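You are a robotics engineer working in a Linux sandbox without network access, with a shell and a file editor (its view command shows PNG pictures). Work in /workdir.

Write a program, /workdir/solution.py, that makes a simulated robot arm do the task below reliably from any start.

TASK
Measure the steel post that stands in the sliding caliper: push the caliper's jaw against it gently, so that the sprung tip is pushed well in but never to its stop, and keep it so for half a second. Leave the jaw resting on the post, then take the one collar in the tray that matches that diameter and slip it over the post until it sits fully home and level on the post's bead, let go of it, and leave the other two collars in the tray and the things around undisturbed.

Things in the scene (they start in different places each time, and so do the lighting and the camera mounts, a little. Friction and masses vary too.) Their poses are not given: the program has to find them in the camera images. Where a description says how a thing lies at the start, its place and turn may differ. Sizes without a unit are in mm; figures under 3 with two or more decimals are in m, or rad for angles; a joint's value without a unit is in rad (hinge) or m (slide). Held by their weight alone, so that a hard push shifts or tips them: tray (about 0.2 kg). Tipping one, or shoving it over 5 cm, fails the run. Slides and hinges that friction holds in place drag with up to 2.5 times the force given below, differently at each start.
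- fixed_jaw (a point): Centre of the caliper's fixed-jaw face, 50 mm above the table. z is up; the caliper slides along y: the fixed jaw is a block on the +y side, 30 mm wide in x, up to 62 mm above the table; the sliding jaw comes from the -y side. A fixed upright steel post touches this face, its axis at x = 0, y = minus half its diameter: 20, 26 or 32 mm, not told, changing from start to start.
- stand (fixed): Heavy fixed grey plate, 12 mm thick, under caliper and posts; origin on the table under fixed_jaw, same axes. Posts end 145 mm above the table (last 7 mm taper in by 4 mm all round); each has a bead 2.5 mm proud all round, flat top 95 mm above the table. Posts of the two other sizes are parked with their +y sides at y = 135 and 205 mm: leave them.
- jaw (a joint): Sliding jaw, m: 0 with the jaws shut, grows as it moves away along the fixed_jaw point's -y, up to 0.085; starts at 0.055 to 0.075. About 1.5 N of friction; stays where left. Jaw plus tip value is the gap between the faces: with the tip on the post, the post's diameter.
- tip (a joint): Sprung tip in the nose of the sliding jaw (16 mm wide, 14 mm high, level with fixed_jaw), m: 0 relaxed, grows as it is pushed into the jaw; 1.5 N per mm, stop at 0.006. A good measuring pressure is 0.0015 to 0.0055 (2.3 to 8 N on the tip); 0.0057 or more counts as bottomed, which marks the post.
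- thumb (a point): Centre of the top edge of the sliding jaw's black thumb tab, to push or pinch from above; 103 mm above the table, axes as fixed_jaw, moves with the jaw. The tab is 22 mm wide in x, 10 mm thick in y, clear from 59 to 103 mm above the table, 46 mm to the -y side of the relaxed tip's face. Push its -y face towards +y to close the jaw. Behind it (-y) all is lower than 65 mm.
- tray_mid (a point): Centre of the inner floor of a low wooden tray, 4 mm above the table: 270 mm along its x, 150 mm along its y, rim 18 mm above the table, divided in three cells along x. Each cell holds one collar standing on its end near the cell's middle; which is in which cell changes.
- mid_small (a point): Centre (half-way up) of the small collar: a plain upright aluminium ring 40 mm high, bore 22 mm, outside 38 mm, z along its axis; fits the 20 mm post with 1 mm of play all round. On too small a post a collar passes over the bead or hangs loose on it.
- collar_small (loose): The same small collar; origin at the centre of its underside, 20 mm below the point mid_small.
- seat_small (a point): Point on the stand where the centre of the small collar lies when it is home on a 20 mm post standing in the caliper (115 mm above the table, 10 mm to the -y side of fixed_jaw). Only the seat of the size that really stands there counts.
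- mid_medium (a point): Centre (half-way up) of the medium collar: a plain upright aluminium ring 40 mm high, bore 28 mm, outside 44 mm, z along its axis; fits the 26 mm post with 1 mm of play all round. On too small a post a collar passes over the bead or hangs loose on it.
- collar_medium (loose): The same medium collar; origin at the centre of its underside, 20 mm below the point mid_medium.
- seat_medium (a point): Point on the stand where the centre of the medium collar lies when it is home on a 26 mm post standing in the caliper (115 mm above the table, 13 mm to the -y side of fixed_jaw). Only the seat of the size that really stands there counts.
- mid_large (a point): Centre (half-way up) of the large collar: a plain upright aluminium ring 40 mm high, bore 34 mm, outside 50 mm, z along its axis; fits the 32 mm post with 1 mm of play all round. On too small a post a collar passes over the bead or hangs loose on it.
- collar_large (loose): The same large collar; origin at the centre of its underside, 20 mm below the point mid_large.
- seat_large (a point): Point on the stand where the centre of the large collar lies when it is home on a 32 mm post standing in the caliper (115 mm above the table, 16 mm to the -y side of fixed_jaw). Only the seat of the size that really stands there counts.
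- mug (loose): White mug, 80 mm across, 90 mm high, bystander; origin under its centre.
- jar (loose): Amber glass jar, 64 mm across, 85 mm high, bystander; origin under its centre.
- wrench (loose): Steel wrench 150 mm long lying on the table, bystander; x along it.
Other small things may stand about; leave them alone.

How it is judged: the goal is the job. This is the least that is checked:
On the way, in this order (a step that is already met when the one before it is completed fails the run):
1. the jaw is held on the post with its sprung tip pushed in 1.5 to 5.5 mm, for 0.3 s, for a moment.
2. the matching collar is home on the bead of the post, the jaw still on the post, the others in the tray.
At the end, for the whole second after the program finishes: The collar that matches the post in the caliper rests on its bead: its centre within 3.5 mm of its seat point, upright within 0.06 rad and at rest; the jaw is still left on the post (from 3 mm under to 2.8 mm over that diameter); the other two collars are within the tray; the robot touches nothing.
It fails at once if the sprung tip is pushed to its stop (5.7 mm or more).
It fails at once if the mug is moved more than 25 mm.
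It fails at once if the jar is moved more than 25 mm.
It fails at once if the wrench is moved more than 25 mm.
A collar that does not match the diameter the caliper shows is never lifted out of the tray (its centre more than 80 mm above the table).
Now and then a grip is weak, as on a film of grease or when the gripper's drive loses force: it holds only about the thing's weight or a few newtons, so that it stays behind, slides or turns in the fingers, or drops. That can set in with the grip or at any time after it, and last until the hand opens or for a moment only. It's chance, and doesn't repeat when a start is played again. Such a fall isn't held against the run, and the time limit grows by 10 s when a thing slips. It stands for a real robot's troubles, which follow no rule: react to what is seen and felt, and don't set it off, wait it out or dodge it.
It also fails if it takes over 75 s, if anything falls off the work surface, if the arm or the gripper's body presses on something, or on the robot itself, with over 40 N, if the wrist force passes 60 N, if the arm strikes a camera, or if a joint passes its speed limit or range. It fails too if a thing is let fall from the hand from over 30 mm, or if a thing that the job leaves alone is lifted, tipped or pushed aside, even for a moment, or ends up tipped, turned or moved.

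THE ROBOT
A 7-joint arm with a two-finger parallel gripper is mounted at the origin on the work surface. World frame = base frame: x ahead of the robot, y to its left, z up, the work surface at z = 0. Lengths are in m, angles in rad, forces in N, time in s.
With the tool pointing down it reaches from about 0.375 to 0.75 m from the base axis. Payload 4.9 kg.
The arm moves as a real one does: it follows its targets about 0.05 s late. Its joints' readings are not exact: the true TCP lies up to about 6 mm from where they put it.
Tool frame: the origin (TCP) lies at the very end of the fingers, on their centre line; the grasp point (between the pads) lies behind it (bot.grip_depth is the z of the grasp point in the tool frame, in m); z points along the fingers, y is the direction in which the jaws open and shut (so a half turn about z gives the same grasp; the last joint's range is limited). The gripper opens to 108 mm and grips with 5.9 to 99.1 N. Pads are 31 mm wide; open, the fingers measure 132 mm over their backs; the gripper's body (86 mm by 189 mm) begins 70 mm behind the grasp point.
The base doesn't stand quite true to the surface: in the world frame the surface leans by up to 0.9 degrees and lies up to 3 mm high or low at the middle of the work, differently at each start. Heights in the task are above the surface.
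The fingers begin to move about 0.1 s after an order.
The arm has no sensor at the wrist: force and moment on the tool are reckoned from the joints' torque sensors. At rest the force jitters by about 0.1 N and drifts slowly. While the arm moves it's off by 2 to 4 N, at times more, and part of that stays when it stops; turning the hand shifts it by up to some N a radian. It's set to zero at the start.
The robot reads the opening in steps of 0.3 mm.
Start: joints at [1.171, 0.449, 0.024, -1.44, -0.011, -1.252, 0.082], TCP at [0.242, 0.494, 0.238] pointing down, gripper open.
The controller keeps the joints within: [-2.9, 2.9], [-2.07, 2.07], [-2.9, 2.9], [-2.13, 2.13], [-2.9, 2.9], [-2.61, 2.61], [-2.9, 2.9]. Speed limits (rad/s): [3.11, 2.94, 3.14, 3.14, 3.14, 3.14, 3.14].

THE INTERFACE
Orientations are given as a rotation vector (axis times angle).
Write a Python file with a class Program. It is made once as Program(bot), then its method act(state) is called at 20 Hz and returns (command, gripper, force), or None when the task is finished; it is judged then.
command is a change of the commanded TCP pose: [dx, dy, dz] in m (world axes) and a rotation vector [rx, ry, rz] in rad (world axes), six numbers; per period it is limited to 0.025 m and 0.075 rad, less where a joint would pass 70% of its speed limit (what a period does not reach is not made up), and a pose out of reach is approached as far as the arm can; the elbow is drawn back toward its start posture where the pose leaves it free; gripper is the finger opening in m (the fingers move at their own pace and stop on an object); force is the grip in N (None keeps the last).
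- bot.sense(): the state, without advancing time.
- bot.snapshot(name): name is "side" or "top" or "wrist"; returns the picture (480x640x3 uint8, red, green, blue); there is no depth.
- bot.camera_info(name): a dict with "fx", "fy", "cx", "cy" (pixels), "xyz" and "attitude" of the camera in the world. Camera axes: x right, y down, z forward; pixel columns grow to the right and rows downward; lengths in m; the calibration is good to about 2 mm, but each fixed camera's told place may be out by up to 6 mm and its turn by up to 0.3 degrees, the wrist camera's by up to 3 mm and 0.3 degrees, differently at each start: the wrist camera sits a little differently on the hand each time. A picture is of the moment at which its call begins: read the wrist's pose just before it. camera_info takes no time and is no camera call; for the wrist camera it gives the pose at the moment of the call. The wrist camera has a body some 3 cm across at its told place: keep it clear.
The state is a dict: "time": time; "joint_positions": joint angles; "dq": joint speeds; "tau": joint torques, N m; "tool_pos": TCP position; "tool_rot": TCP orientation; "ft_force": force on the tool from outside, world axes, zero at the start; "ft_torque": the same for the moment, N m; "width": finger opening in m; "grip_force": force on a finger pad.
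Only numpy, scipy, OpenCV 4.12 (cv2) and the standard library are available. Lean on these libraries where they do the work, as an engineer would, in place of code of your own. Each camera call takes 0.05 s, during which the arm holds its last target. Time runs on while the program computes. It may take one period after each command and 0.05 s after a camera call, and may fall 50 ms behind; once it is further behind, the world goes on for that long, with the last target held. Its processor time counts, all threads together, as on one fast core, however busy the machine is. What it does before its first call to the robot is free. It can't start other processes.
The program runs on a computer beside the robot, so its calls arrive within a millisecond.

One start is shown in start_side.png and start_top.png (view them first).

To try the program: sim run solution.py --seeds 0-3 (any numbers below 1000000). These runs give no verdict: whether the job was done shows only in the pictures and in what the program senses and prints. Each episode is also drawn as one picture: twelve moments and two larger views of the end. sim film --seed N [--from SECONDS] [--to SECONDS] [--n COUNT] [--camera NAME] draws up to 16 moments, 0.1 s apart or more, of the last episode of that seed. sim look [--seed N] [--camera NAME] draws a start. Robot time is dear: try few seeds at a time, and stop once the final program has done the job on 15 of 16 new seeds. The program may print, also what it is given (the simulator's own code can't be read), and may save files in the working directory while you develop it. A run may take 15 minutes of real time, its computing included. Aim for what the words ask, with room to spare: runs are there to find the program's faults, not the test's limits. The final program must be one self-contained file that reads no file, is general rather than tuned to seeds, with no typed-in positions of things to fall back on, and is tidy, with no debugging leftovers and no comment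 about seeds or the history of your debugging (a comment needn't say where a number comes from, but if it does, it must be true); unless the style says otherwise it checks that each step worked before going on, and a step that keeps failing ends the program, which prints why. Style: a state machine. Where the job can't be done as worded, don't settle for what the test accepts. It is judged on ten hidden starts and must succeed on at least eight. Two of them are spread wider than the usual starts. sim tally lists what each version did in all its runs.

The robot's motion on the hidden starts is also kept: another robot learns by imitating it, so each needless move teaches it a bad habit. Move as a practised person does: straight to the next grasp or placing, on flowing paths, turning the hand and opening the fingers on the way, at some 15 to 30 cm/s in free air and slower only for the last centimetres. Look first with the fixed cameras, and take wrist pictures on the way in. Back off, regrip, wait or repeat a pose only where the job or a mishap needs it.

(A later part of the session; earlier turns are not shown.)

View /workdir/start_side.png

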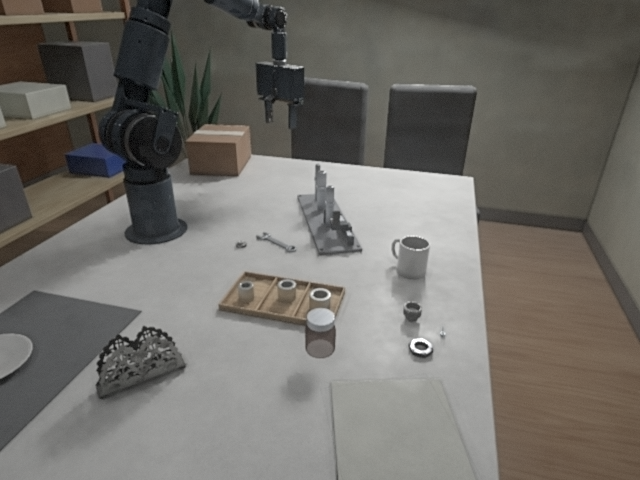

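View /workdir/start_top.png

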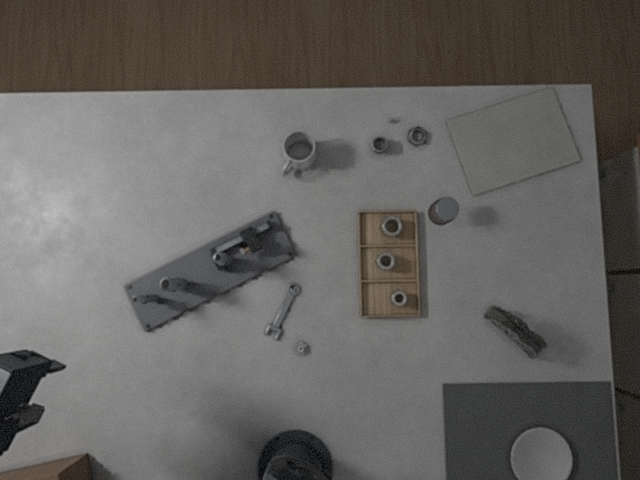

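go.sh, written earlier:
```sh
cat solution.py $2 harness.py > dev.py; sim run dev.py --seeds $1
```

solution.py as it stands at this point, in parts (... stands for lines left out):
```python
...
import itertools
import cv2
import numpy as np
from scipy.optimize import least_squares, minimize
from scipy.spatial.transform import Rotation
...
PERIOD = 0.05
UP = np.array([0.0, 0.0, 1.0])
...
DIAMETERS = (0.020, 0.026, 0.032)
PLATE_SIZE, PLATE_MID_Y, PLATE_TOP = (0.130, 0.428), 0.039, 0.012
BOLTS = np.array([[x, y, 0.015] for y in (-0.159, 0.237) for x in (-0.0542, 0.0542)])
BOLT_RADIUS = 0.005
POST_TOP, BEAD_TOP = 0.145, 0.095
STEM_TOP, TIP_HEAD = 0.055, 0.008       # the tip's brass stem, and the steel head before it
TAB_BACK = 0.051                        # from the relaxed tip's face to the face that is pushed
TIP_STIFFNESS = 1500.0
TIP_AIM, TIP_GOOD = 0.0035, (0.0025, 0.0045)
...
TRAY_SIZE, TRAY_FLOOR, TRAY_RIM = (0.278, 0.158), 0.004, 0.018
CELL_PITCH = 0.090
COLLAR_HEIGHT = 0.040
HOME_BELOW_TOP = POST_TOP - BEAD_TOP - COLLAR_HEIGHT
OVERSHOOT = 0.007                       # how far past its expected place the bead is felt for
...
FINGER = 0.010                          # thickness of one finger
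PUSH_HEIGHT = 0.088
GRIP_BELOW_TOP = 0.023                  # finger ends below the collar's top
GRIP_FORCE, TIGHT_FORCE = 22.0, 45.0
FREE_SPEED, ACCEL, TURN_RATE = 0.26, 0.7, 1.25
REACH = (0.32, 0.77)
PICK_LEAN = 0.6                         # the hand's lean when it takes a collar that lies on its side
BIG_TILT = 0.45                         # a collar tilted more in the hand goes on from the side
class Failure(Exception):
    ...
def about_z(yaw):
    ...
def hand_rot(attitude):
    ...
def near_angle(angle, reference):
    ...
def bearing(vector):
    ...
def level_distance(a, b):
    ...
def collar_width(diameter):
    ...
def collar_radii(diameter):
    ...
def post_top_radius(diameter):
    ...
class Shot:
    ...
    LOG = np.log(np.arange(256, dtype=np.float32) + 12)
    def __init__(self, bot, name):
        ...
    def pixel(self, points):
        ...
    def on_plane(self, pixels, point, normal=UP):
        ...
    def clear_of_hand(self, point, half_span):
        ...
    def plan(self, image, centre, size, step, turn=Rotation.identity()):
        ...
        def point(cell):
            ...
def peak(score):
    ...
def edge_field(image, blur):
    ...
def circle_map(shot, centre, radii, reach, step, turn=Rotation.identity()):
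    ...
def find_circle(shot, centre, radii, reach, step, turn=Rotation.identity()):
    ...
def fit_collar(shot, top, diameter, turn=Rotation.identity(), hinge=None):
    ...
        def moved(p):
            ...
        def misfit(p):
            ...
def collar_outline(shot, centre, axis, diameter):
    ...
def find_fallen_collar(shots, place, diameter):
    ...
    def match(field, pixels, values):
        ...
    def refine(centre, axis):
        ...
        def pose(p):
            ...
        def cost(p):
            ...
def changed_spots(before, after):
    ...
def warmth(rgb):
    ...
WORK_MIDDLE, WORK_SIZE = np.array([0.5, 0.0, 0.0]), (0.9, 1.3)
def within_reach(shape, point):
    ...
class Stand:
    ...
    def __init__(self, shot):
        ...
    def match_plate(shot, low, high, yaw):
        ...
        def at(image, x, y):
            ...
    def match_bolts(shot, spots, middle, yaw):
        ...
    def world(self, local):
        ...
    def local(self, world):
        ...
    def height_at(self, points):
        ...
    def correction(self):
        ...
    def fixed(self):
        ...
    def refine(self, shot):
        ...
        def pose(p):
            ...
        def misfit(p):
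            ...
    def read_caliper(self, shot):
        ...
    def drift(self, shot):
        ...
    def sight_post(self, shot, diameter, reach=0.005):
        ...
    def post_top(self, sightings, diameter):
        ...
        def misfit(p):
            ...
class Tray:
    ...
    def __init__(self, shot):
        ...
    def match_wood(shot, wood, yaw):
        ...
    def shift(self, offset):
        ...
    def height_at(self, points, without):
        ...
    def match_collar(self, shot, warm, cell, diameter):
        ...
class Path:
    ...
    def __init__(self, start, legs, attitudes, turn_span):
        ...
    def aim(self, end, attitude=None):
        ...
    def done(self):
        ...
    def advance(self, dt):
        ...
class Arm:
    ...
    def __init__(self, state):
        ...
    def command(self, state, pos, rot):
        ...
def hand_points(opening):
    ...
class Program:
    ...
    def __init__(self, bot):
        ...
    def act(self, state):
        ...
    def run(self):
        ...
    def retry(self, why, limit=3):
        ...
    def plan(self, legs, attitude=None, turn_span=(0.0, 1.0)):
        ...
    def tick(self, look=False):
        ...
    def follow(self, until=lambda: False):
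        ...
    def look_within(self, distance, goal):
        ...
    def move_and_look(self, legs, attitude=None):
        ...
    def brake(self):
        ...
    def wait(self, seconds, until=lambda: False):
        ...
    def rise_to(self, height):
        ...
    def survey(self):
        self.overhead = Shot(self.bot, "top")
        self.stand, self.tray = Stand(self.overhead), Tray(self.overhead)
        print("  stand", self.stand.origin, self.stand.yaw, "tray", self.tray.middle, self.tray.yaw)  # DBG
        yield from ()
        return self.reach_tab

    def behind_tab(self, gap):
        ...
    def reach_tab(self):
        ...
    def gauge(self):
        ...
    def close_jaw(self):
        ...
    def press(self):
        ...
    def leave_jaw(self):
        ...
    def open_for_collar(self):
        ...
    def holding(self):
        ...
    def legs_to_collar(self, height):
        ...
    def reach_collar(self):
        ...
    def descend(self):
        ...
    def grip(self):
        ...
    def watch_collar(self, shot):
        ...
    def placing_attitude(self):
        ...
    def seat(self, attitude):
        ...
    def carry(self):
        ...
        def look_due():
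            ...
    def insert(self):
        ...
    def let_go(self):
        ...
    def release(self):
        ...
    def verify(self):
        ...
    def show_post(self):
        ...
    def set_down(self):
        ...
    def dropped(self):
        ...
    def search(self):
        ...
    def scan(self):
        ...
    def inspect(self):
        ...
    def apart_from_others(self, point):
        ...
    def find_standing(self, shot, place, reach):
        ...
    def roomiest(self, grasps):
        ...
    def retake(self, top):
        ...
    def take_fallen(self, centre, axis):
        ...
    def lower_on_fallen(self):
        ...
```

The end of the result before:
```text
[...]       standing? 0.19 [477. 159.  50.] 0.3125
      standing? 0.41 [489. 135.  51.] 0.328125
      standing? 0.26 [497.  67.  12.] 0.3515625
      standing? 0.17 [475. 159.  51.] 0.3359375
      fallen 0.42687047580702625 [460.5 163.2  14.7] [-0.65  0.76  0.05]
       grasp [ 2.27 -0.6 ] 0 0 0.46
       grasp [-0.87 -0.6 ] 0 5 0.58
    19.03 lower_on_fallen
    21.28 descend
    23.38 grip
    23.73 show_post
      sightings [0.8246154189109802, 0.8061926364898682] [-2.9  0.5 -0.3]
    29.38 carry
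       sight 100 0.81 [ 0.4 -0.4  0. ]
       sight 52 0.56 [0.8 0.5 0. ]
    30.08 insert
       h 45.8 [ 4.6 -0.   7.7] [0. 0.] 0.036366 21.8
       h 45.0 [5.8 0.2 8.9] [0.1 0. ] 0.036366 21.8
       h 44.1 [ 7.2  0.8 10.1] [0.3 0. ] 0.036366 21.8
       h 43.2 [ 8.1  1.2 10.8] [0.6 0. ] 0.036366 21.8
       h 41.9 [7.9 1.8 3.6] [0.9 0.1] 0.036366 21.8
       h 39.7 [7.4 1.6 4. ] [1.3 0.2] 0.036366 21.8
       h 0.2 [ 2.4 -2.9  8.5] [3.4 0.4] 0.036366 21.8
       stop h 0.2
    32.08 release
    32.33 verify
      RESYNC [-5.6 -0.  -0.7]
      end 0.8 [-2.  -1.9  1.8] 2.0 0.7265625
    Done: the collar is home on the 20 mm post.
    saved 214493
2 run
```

```bash
cd /workdir && grep -i "drawn\|png" o.txt | head; ls -t pics | head -4
```

```text
seed 11 drawn, picture: /workdir/pics/film_81_11.png
seed 107 drawn, picture: /workdir/pics/film_81_107.png
film_81_107.png
film_81_11.png
film_79_132.png
film_79_126.png
```

View /workdir/pics/film_81_11.png

View /workdir/pics/film_81_107.png

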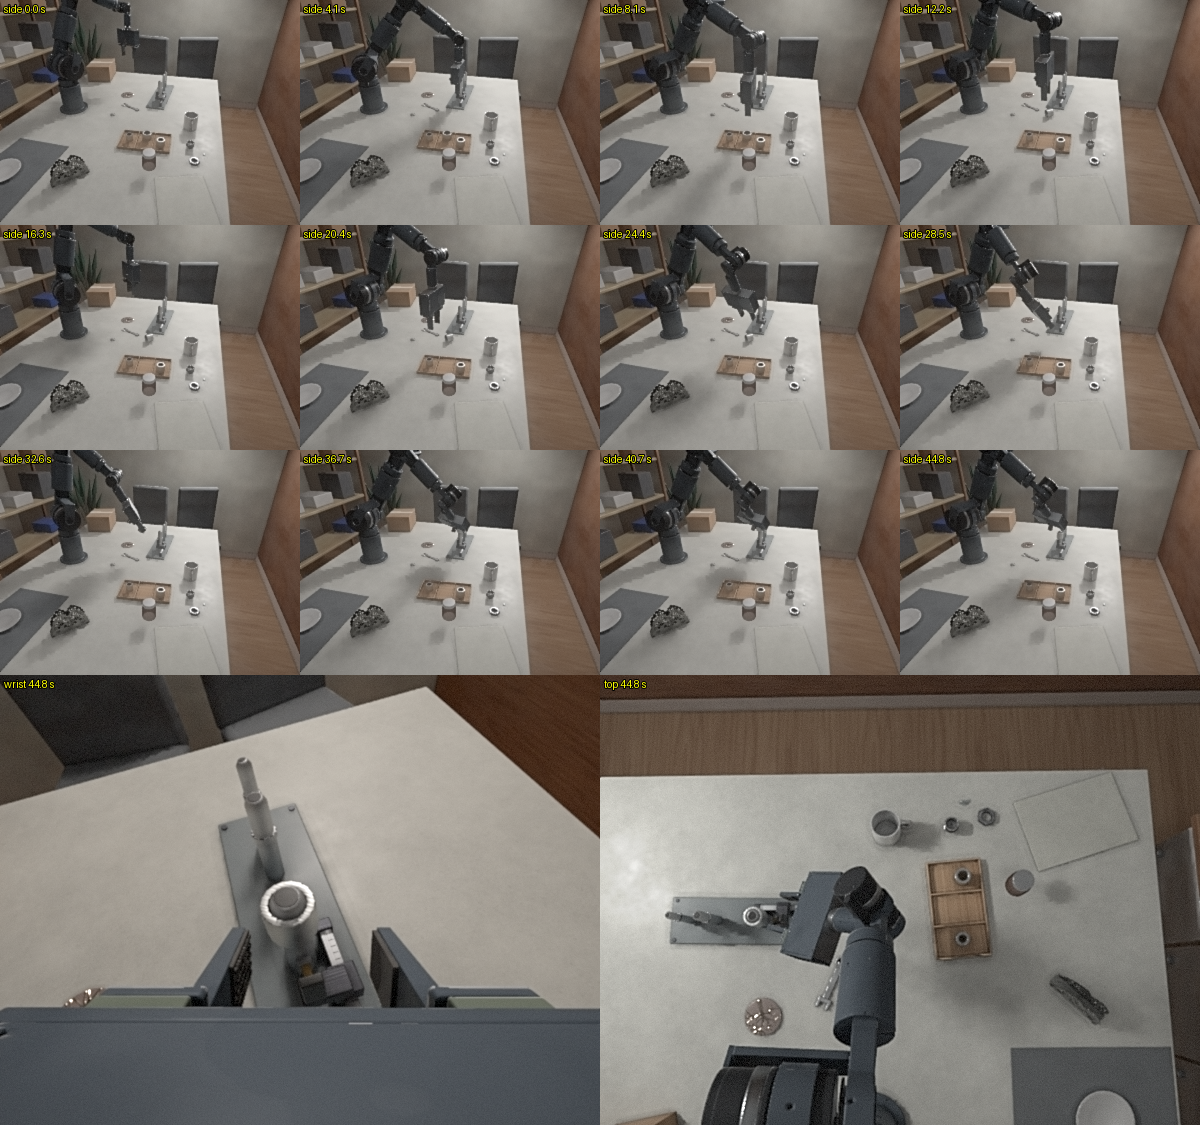

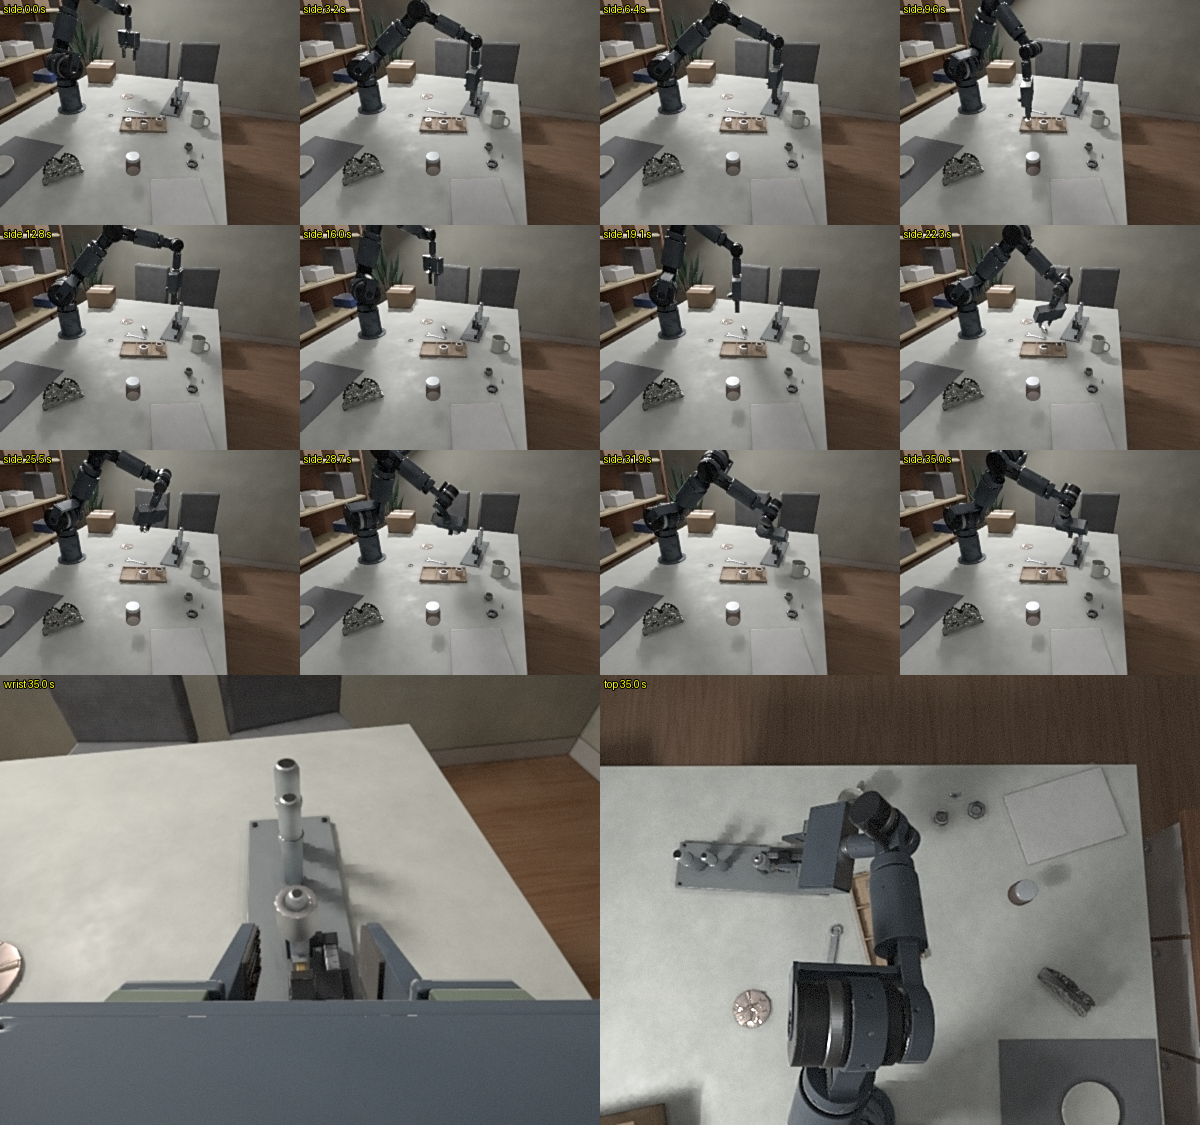

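```bash
cd /workdir && cp solution.py d/work.py && sed -i 's#cat solution.py#cat d/work.py#' go.sh && grep -v "# DBG" d/work.py > solution.py && python -m py_compile solution.py; python -m pyflakes solution.py 2>&1 | head; python - <<'E'
import ast,re
src=open('solution.py').read()
t=ast.parse(src)
for n in t.body:
    names=[]
    if isinstance(n,ast.Assign):
        for x in ast.walk(n.targets[0]):
            if isinstance(x,ast.Name): names.append(x.id)
    for m in names:
        if len(re.findall(r'\b'+m+r'\b',src))<2: print('unused const',m)
for f in ast.walk(t):
    if isinstance(f,ast.FunctionDef):
        if len(re.findall(r'\b'+f.name+r'\b',src))<2: print('unused fn',f.name)
        st={x.id for x in ast.walk(f) if isinstance(x,ast.Name) and isinstance(x.ctx,ast.Store)}|{a.arg for a in f.args.args}
        ld={x.id for x in ast.walk(f) if isinstance(x,ast.Name) and isinstance(x.ctx,ast.Load)}
        if st-ld-{'_','self'}: print(f.name,st-ld)
for a in set(re.findall(r'self\.(\w+)',src)):
    if len(re.findall(r'\.'+a+r'\b',src))<2 and 'def '+a not in src: print('attr',a)
E
grep -n "print\|#" solution.py
```

```text
unused fn act
attr LOG
14:# Stand and caliper, in the stand's frame (origin on the table under the fixed jaw's face).
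20:STEM_TOP, TIP_HEAD = 0.055, 0.008       # the tip's brass stem, and the steel head before it
21:TAB_BACK = 0.051                        # from the relaxed tip's face to the face that is pushed
25:# Tray and collars.
30:OVERSHOOT = 0.007                       # how far past its expected place the bead is felt for
32:# Hand.
33:FINGER = 0.010                          # thickness of one finger
35:GRIP_BELOW_TOP = 0.023                  # finger ends below the collar's top
39:PICK_LEAN = 0.6                         # the hand's lean when it takes a collar that lies on its side
40:BIG_TILT = 0.45                         # a collar tilted more in the hand goes on from the side
82:# ---------------------------------------------------------------- pictures
172:    if hinge is not None:       # the lower outline, on the side that faces the camera, tells the tilt
196:            # The bore's bevel shows light or dark with the lighting, so its radius gets some play.
287:# ---------------------------------------------------------------- the things in the scene
304:        # The plate may be darker or lighter than the table, so several signs of the stand are added up.
322:        self.far_side = 0 if flipped else 1     # the bolt on the wrist camera's side
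510:# ---------------------------------------------------------------- motion
579:        # An arm that stays further from its recent targets than lag explains has dropped part of a command.
596:    parts = [((-0.015, 0, 0.015), (half, half + FINGER), (0, -0.03, -0.06)),                    # fingers
597:             ((-0.025, 0, 0.025), np.linspace(0, half + 0.045, 6), (-0.065,)),                  # their slides
598:             (np.linspace(-0.043, 0.043, 6), np.linspace(0, 0.095, 7), (-0.081, -0.11)),        # body
599:             ((0.08, 0.097), (0, 0.015), (-0.175,))]                                            # camera
604:# ---------------------------------------------------------------- the job
618:        self.pos = self.attitude = self.home = None     # the wanted pose, and the pose at the start
623:        self.gap = self.diameter = self.post = None     # post is the centre of the post's top
624:        self.free_stem = self.drag = None               # the stem's length and the push while the tip is free
625:        self.collar, self.collar_lean = None, 0.0       # centre of the collar's top and its lean, where it is taken
626:        self.held, self.tilt, self.fits = None, 0.0, []     # the same in the hand, and the fits they come from
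645:            print("Done: the collar is home on the %.0f mm post." % (self.diameter * 1e3))
648:            print("Stopped in %s: %s." % (step.__name__, why))
654:        print("Trying again: %s." % why)
656:    # ---- following paths
705:    # ---- measuring the post
779:            # The stem's shortening is the measure; the force, less its usual error, is a safeguard.
793:        print("The caliper shows %.1f mm with the tip %.1f mm in." % (reading * 1e3, tip * 1e3))
794:        # The size of the post's top confirms the reading, and settles one that falls between two sizes.
819:    # ---- taking the collar
839:            # A collar of another size would seem some 15 % nearer or further than it can be.
893:        # Depth is the least certain part of a fit, so a move is told from what lies across the line of sight.
903:    # ---- putting it on
975:            # A weak grip lets a collar that has caught ride up in the fingers with hardly any force.
1011:    # ---- mishaps
1019:        if attitude[1] > BIG_TILT:      # on the robot's side, and far enough back to see over the fingers
1058:        yield from self.wait(0.5)       # for it to come to rest
1078:        # The emptied cell and the moved jaw, with its shadow, show as changes too; they count as further off.
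1129:            # Whatever else shows on the table may be as tall as the mug.
```

```bash
cd /workdir && sed -i 's/        yield from ()$/        yield from ()       # this state takes no period/' d/work.py && grep -v "# DBG" d/work.py > solution.py && sim run solution.py --seeds 200-207
```

```text
seed 200: ran (17.49 s, 0.39 s of it while the program computed)
  peaks (forces smoothed over 0.04 s; joint_speed as a share of its limit): {'wrist_N': 13.86, 'joint_speed': 0.22}
  printed:
    The caliper shows 25.0 mm with the tip 4.0 mm in.
    Done: the collar is home on the 26 mm post.
seed 201: ran (17.8 s, 0.45 s of it while the program computed)
  peaks (forces smoothed over 0.04 s; joint_speed as a share of its limit): {'wrist_N': 15.25, 'joint_speed': 0.25}
  printed:
    The caliper shows 20.5 mm with the tip 4.0 mm in.
    Done: the collar is home on the 20 mm post.
seed 202: ran (16.99 s, 0.54 s of it while the program computed)
  peaks (forces smoothed over 0.04 s; joint_speed as a share of its limit): {'wrist_N': 7.16, 'joint_speed': 0.27}
  printed:
    The caliper shows 25.8 mm with the tip 3.7 mm in.
    Done: the collar is home on the 26 mm post.
seed 203: ran (16.36 s, 0.26 s of it while the program computed)
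  peaks (forces smoothed over 0.04 s; joint_speed as a share of its limit): {'wrist_N': 13.33, 'joint_speed': 0.31}
  printed:
    The caliper shows 25.3 mm with the tip 3.7 mm in.
    Done: the collar is home on the 26 mm post.
seed 204: ran (16.19 s, 0.49 s of it while the program computed)
  peaks (forces smoothed over 0.04 s; joint_speed as a share of its limit): {'wrist_N': 10.46, 'joint_speed': 0.35}
  printed:
    The caliper shows 20.3 mm with the tip 3.3 mm in.
    Done: the collar is home on the 20 mm post.
seed 205: ran (17.33 s, 0.23 s of it while the program computed)
  peaks (forces smoothed over 0.04 s; joint_speed as a share of its limit): {'wrist_N': 11.33, 'joint_speed': 0.31}
  printed:
    The caliper shows 19.0 mm with the tip 3.7 mm in.
    Done: the collar is home on the 20 mm post.
seed 206: ran (18.12 s, 0.33 s of it while the program computed)
  peaks (forces smoothed over 0.04 s; joint_speed as a share of its limit): {'wrist_N': 12.44, 'joint_speed': 0.21}
  printed:
    The caliper shows 19.0 mm with the tip 3.7 mm in.
    Done: the collar is home on the 20 mm post.
seed 207: ran (17.2 s, 0.55 s of it while the program computed)
  peaks (forces smoothed over 0.04 s; joint_speed as a share of its limit): {'wrist_N': 9.33, 'joint_speed': 0.22}
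  printed:
    The caliper shows 21.0 mm with the tip 3.8 mm in.
    Done: the collar is home on the 20 mm post.
seed 200 drawn, picture: /workdir/pics/film_89_200.png
seed 201 drawn, picture: /workdir/pics/film_89_201.png
seed 202 drawn, picture: /workdir/pics/film_89_202.png
seed 203 drawn, picture: /workdir/pics/film_89_203.png
seed 204 drawn, picture: /workdir/pics/film_89_204.png
seed 205 drawn, picture: /workdir/pics/film_89_205.png
seed 206 drawn, picture: /workdir/pics/film_89_206.png
seed 207 drawn, picture: /workdir/pics/film_89_207.png
8 run
```

```bash
cd /workdir && sim run solution.py --seeds 208-215; cat > ends.py <<'E'
import cv2,glob,sys,numpy as np,os
seeds=range(int(sys.argv[1]),int(sys.argv[2])+1)
T=[]
for s in seeds:
    f=max(glob.glob('pics/film_*_%d.png'%s),key=os.path.getmtime); im=cv2.imread(f)[675:]
    t=np.hstack([im[0:360,120:480],cv2.resize(im[60:420,640:1120],(480,360))]); cv2.putText(t,str(s),(5,40),0,1,(0,255,255),2); T.append(t)
cv2.imwrite(sys.argv[3],np.vstack([np.hstack(T[i:i+2]) for i in range(0,len(T),2)]))
E
python ends.py 200 207 d/a.png; python ends.py 208 215 d/b.png
```

```text
seed 208: ran (15.7 s, 0.2 s of it while the program computed)
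  peaks (forces smoothed over 0.04 s; joint_speed as a share of its limit): {'wrist_N': 10.63, 'joint_speed': 0.48}
  printed:
    The caliper shows 32.8 mm with the tip 4.0 mm in.
    Done: the collar is home on the 32 mm post.
seed 209: ran (16.92 s, 0.33 s of it while the program computed)
  peaks (forces smoothed over 0.04 s; joint_speed as a share of its limit): {'wrist_N': 11.93, 'joint_speed': 0.32}
  printed:
    The caliper shows 20.1 mm with the tip 3.6 mm in.
    Done: the collar is home on the 20 mm post.
seed 210: ran (16.44 s, 0.19 s of it while the program computed)
  peaks (forces smoothed over 0.04 s; joint_speed as a share of its limit): {'wrist_N': 10.33, 'joint_speed': 0.25}
  printed:
    The caliper shows 32.0 mm with the tip 4.0 mm in.
    Done: the collar is home on the 32 mm post.
seed 211: ran (18.25 s, 0.3 s of it while the program computed)
  peaks (forces smoothed over 0.04 s; joint_speed as a share of its limit): {'wrist_N': 12.18, 'joint_speed': 0.28}
  printed:
    The caliper shows 19.7 mm with the tip 3.7 mm in.
    Done: the collar is home on the 20 mm post.
seed 212: ran (16.86 s, 0.36 s of it while the program computed)
  peaks (forces smoothed over 0.04 s; joint_speed as a share of its limit): {'wrist_N': 12.71, 'joint_speed': 0.22}
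  printed:
    The caliper shows 30.9 mm with the tip 3.8 mm in.
    Done: the collar is home on the 32 mm post.
seed 213: ran (16.27 s, 0.38 s of it while the program computed)
  peaks (forces smoothed over 0.04 s; joint_speed as a share of its limit): {'wrist_N': 12.03, 'joint_speed': 0.26}
  printed:
    The caliper shows 25.8 mm with the tip 3.7 mm in.
    Done: the collar is home on the 26 mm post.
seed 214: ran (17.04 s, 0.29 s of it while the program computed)
  peaks (forces smoothed over 0.04 s; joint_speed as a share of its limit): {'wrist_N': 14.01, 'joint_speed': 0.25}
  printed:
    The caliper shows 19.6 mm with the tip 3.7 mm in.
    Done: the collar is home on the 20 mm post.
seed 215: ran (15.65 s, 0.2 s of it while the program computed)
  peaks (forces smoothed over 0.04 s; joint_speed as a share of its limit): {'wrist_N': 10.03, 'joint_speed': 0.24}
  printed:
    The caliper shows 32.5 mm with the tip 3.8 mm in.
    Done: the collar is home on the 32 mm post.
seed 208 drawn, picture: /workdir/pics/film_97_208.png
seed 209 drawn, picture: /workdir/pics/film_97_209.png
seed 210 drawn, picture: /workdir/pics/film_97_210.png
seed 211 drawn, picture: /workdir/pics/film_97_211.png
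seed 212 drawn, picture: /workdir/pics/film_97_212.png
seed 213 drawn, picture: /workdir/pics/film_97_213.png
seed 214 drawn, picture: /workdir/pics/film_97_214.png
seed 215 drawn, picture: /workdir/pics/film_97_215.png
8 run
```

View /workdir/d/a.png

View /workdir/d/b.png

```bash
cd /workdir && sim tally
```

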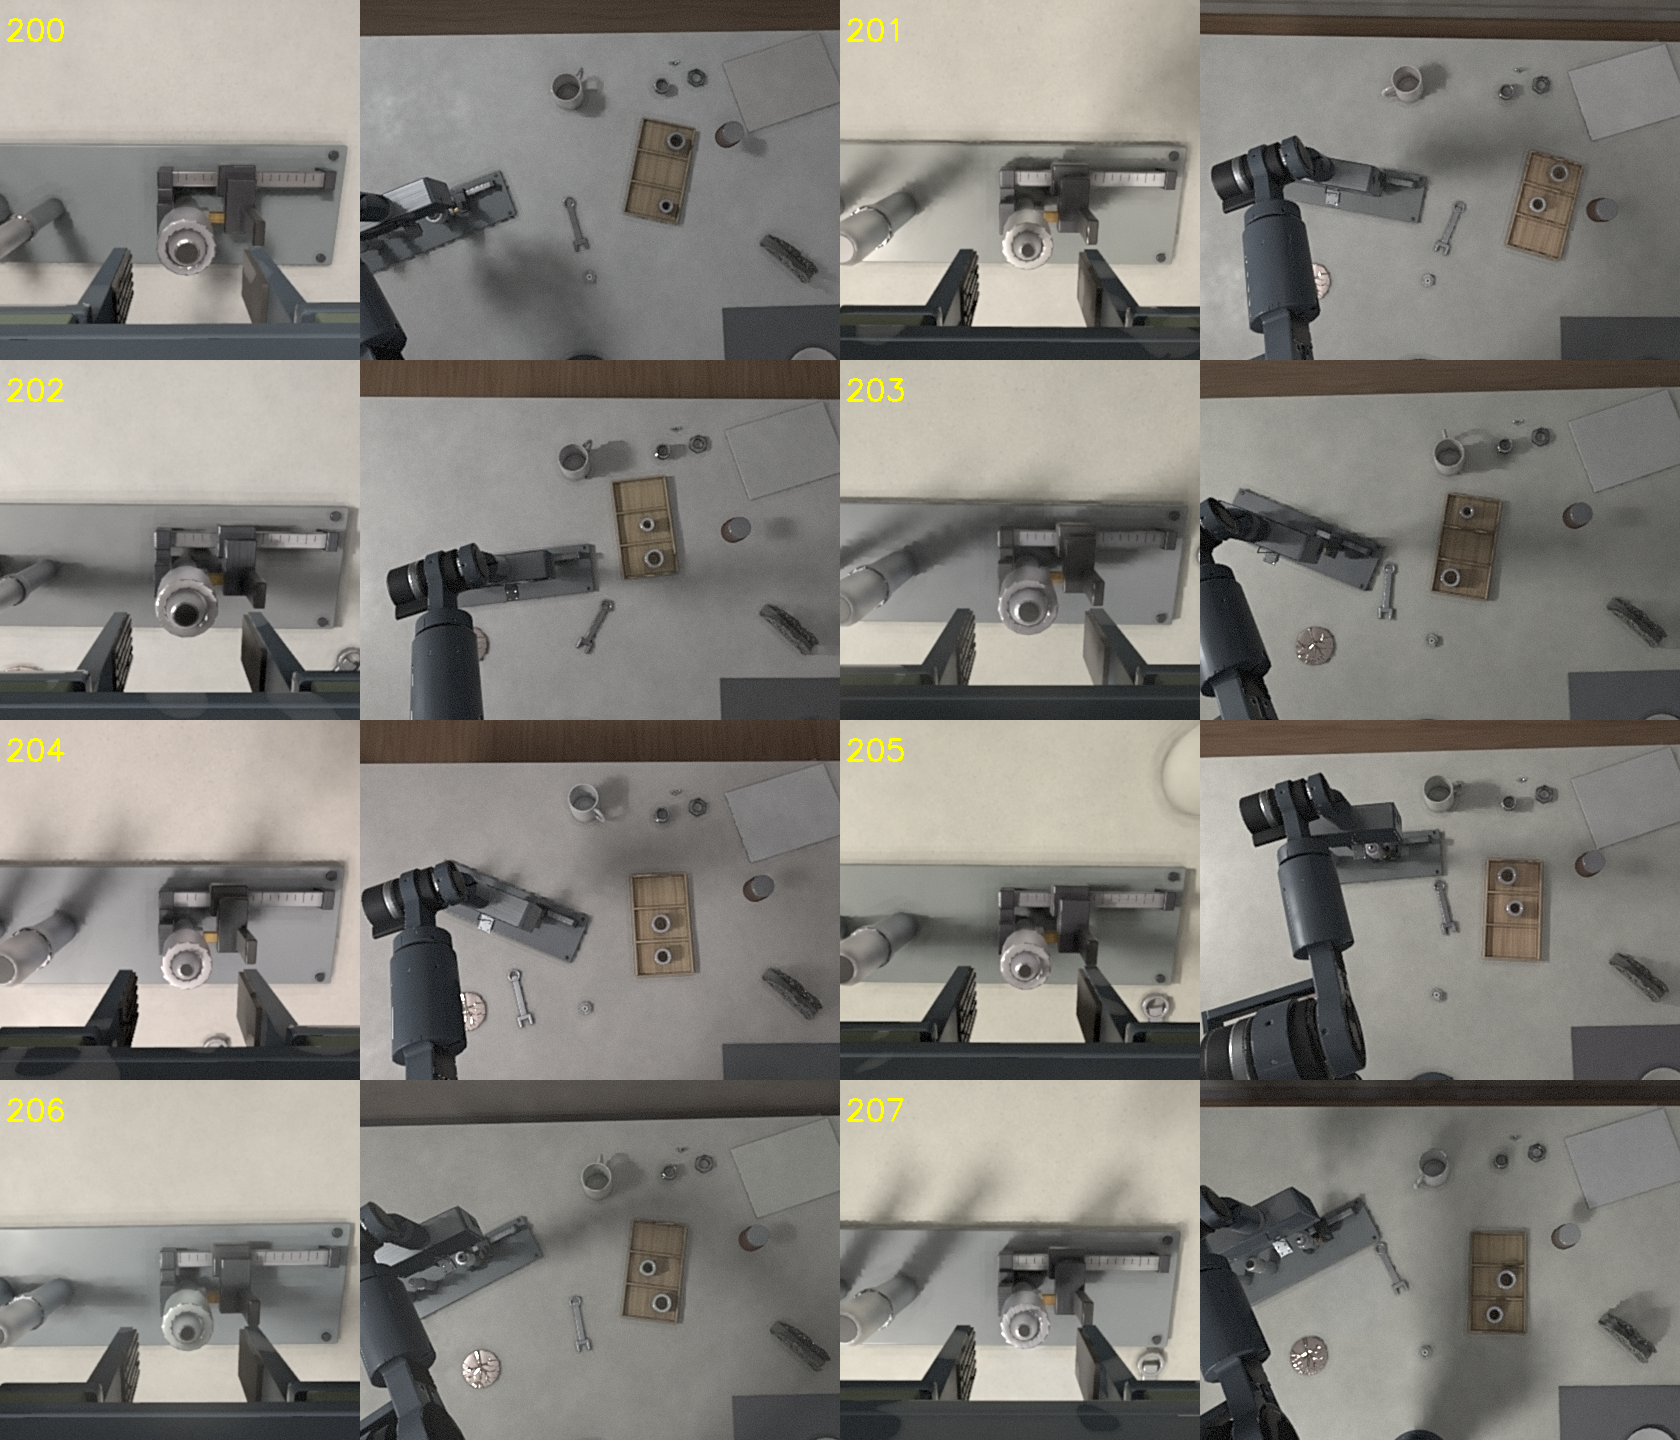

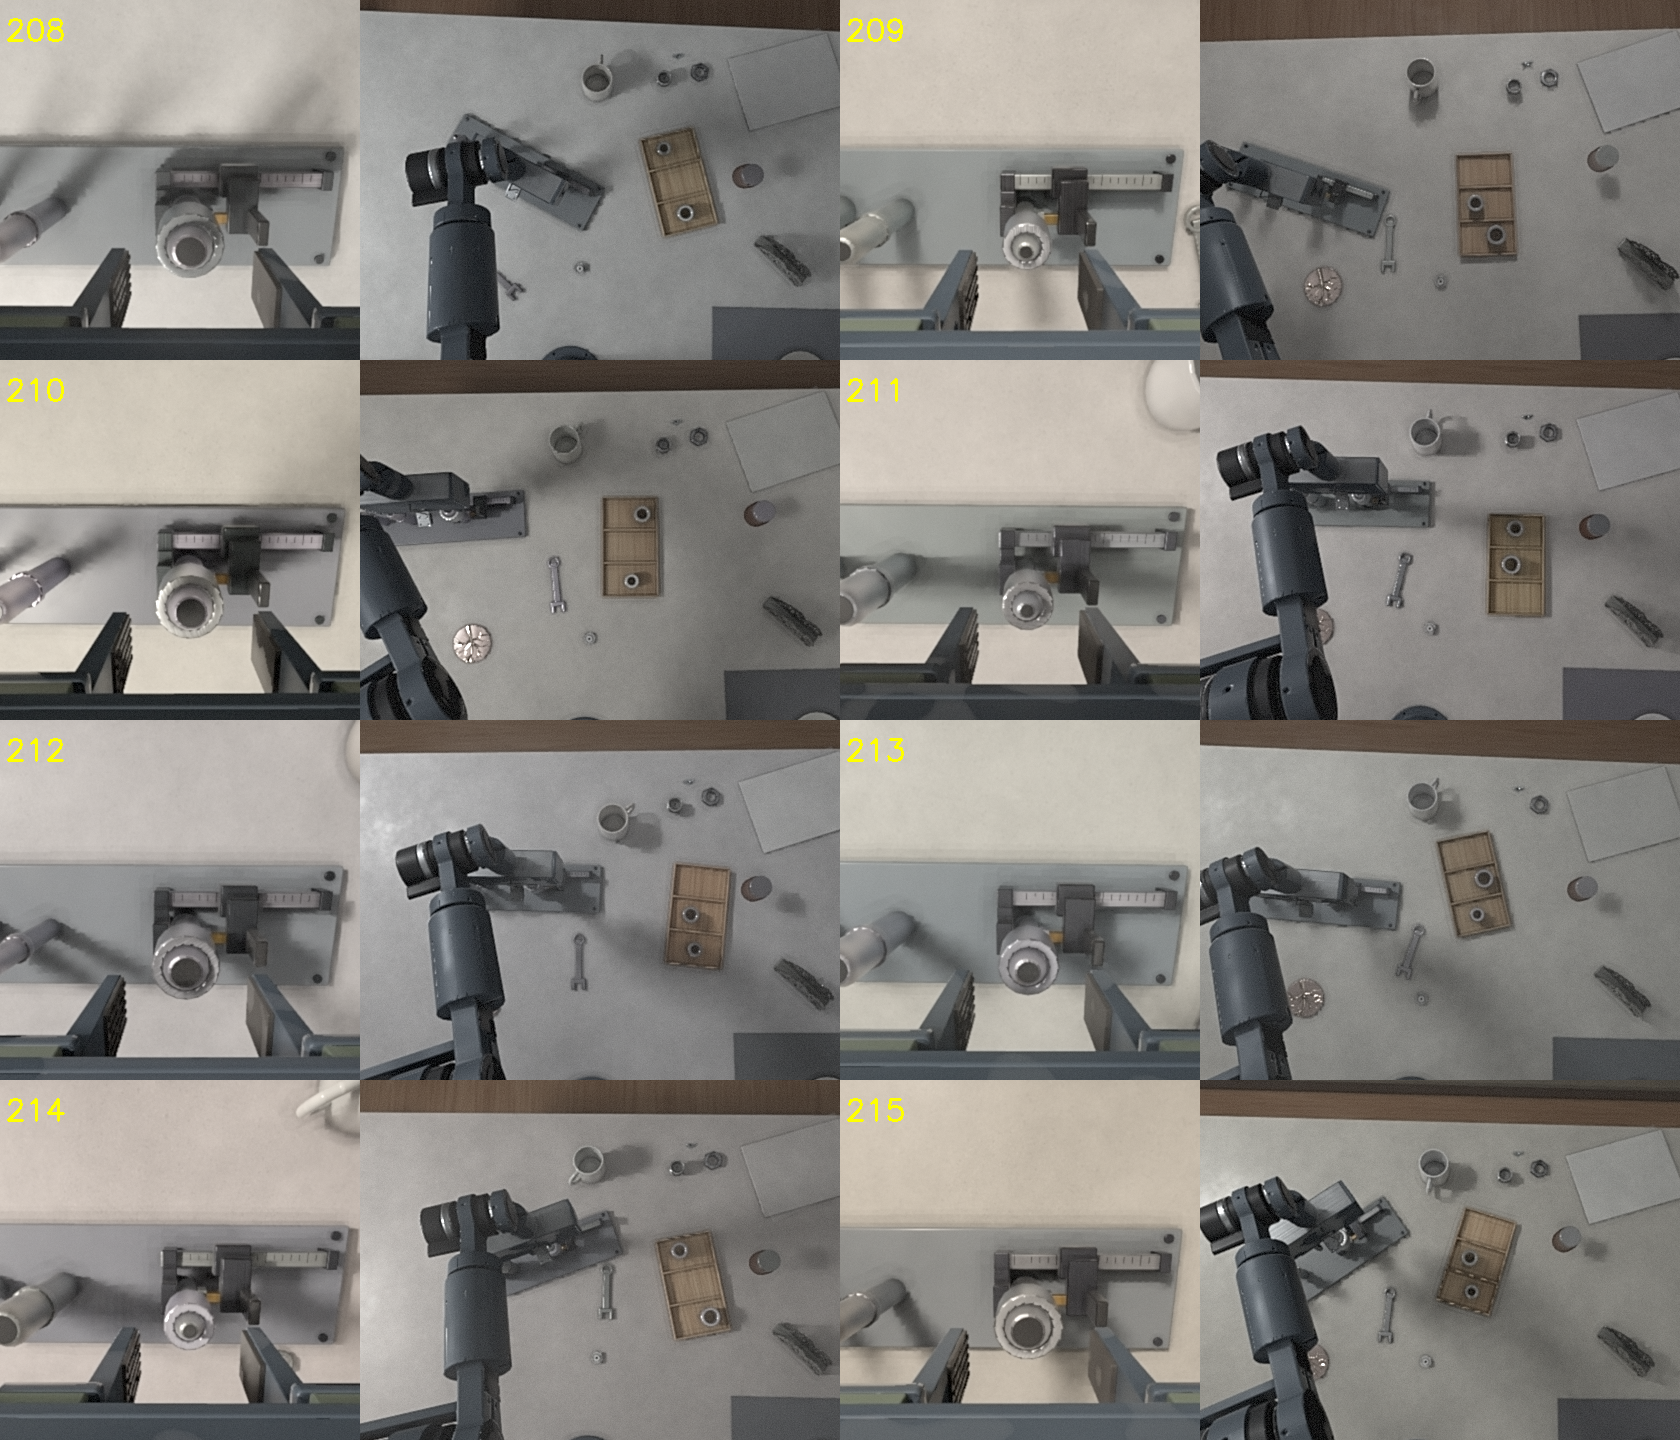

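```text
versions 1-2: 13 runs
version 3, dev.py: 1 runs, on seeds 0; peak wrist force 20 N, highest fall 0 mm, largest shift of a thing to be left alone 0 mm
version 4, dev.py: 2 runs, on seeds 1-2; peak wrist force 11 N, highest fall 0 mm, largest shift of a thing to be left alone 0 mm
version 5, dev.py: 6 runs, on seeds 3-8; peak wrist force 30 N, highest fall 0 mm, largest shift of a thing to be left alone 0 mm
version 6, dev.py: 6 runs, on seeds 10-15; peak wrist force 42 N, highest fall 128 mm, largest shift of a thing to be left alone 0 mm
version 7, ex2.py: 1 runs, on seeds 0; peak wrist force 5 N, highest fall 0 mm, largest shift of a thing to be left alone 0 mm
version 8, dev.py: 4 runs, on seeds 10-13; peak wrist force 12 N, highest fall 113 mm, largest shift of a thing to be left alone 0 mm
version 9, dev.py: 4 runs, on seeds 10-13; peak wrist force 12 N, highest fall 121 mm, largest shift of a thing to be left alone 2 mm
version 10, dev.py: 2 runs, on seeds 10-11; peak wrist force 12 N, highest fall 115 mm, largest shift of a thing to be left alone 0 mm
version 11, grab2.py: 36 runs, on seeds 100-135; peak wrist force 0 N, highest fall 0 mm, largest shift of a thing to be left alone 0 mm
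version 12, dev.py: 4 runs, on seeds 105,119,126,132; peak wrist force 13 N, highest fall 0 mm, largest shift of a thing to be left alone 0 mm
version 13, dev.py: 2 runs, on seeds 11,107; peak wrist force 16 N, highest fall 131 mm, largest shift of a thing to be left alone 0 mm
version 14, solution.py as it stands: 16 runs, on seeds 200-215; peak wrist force 15 N, highest fall 0 mm, largest shift of a thing to be left alone 0 mm
```

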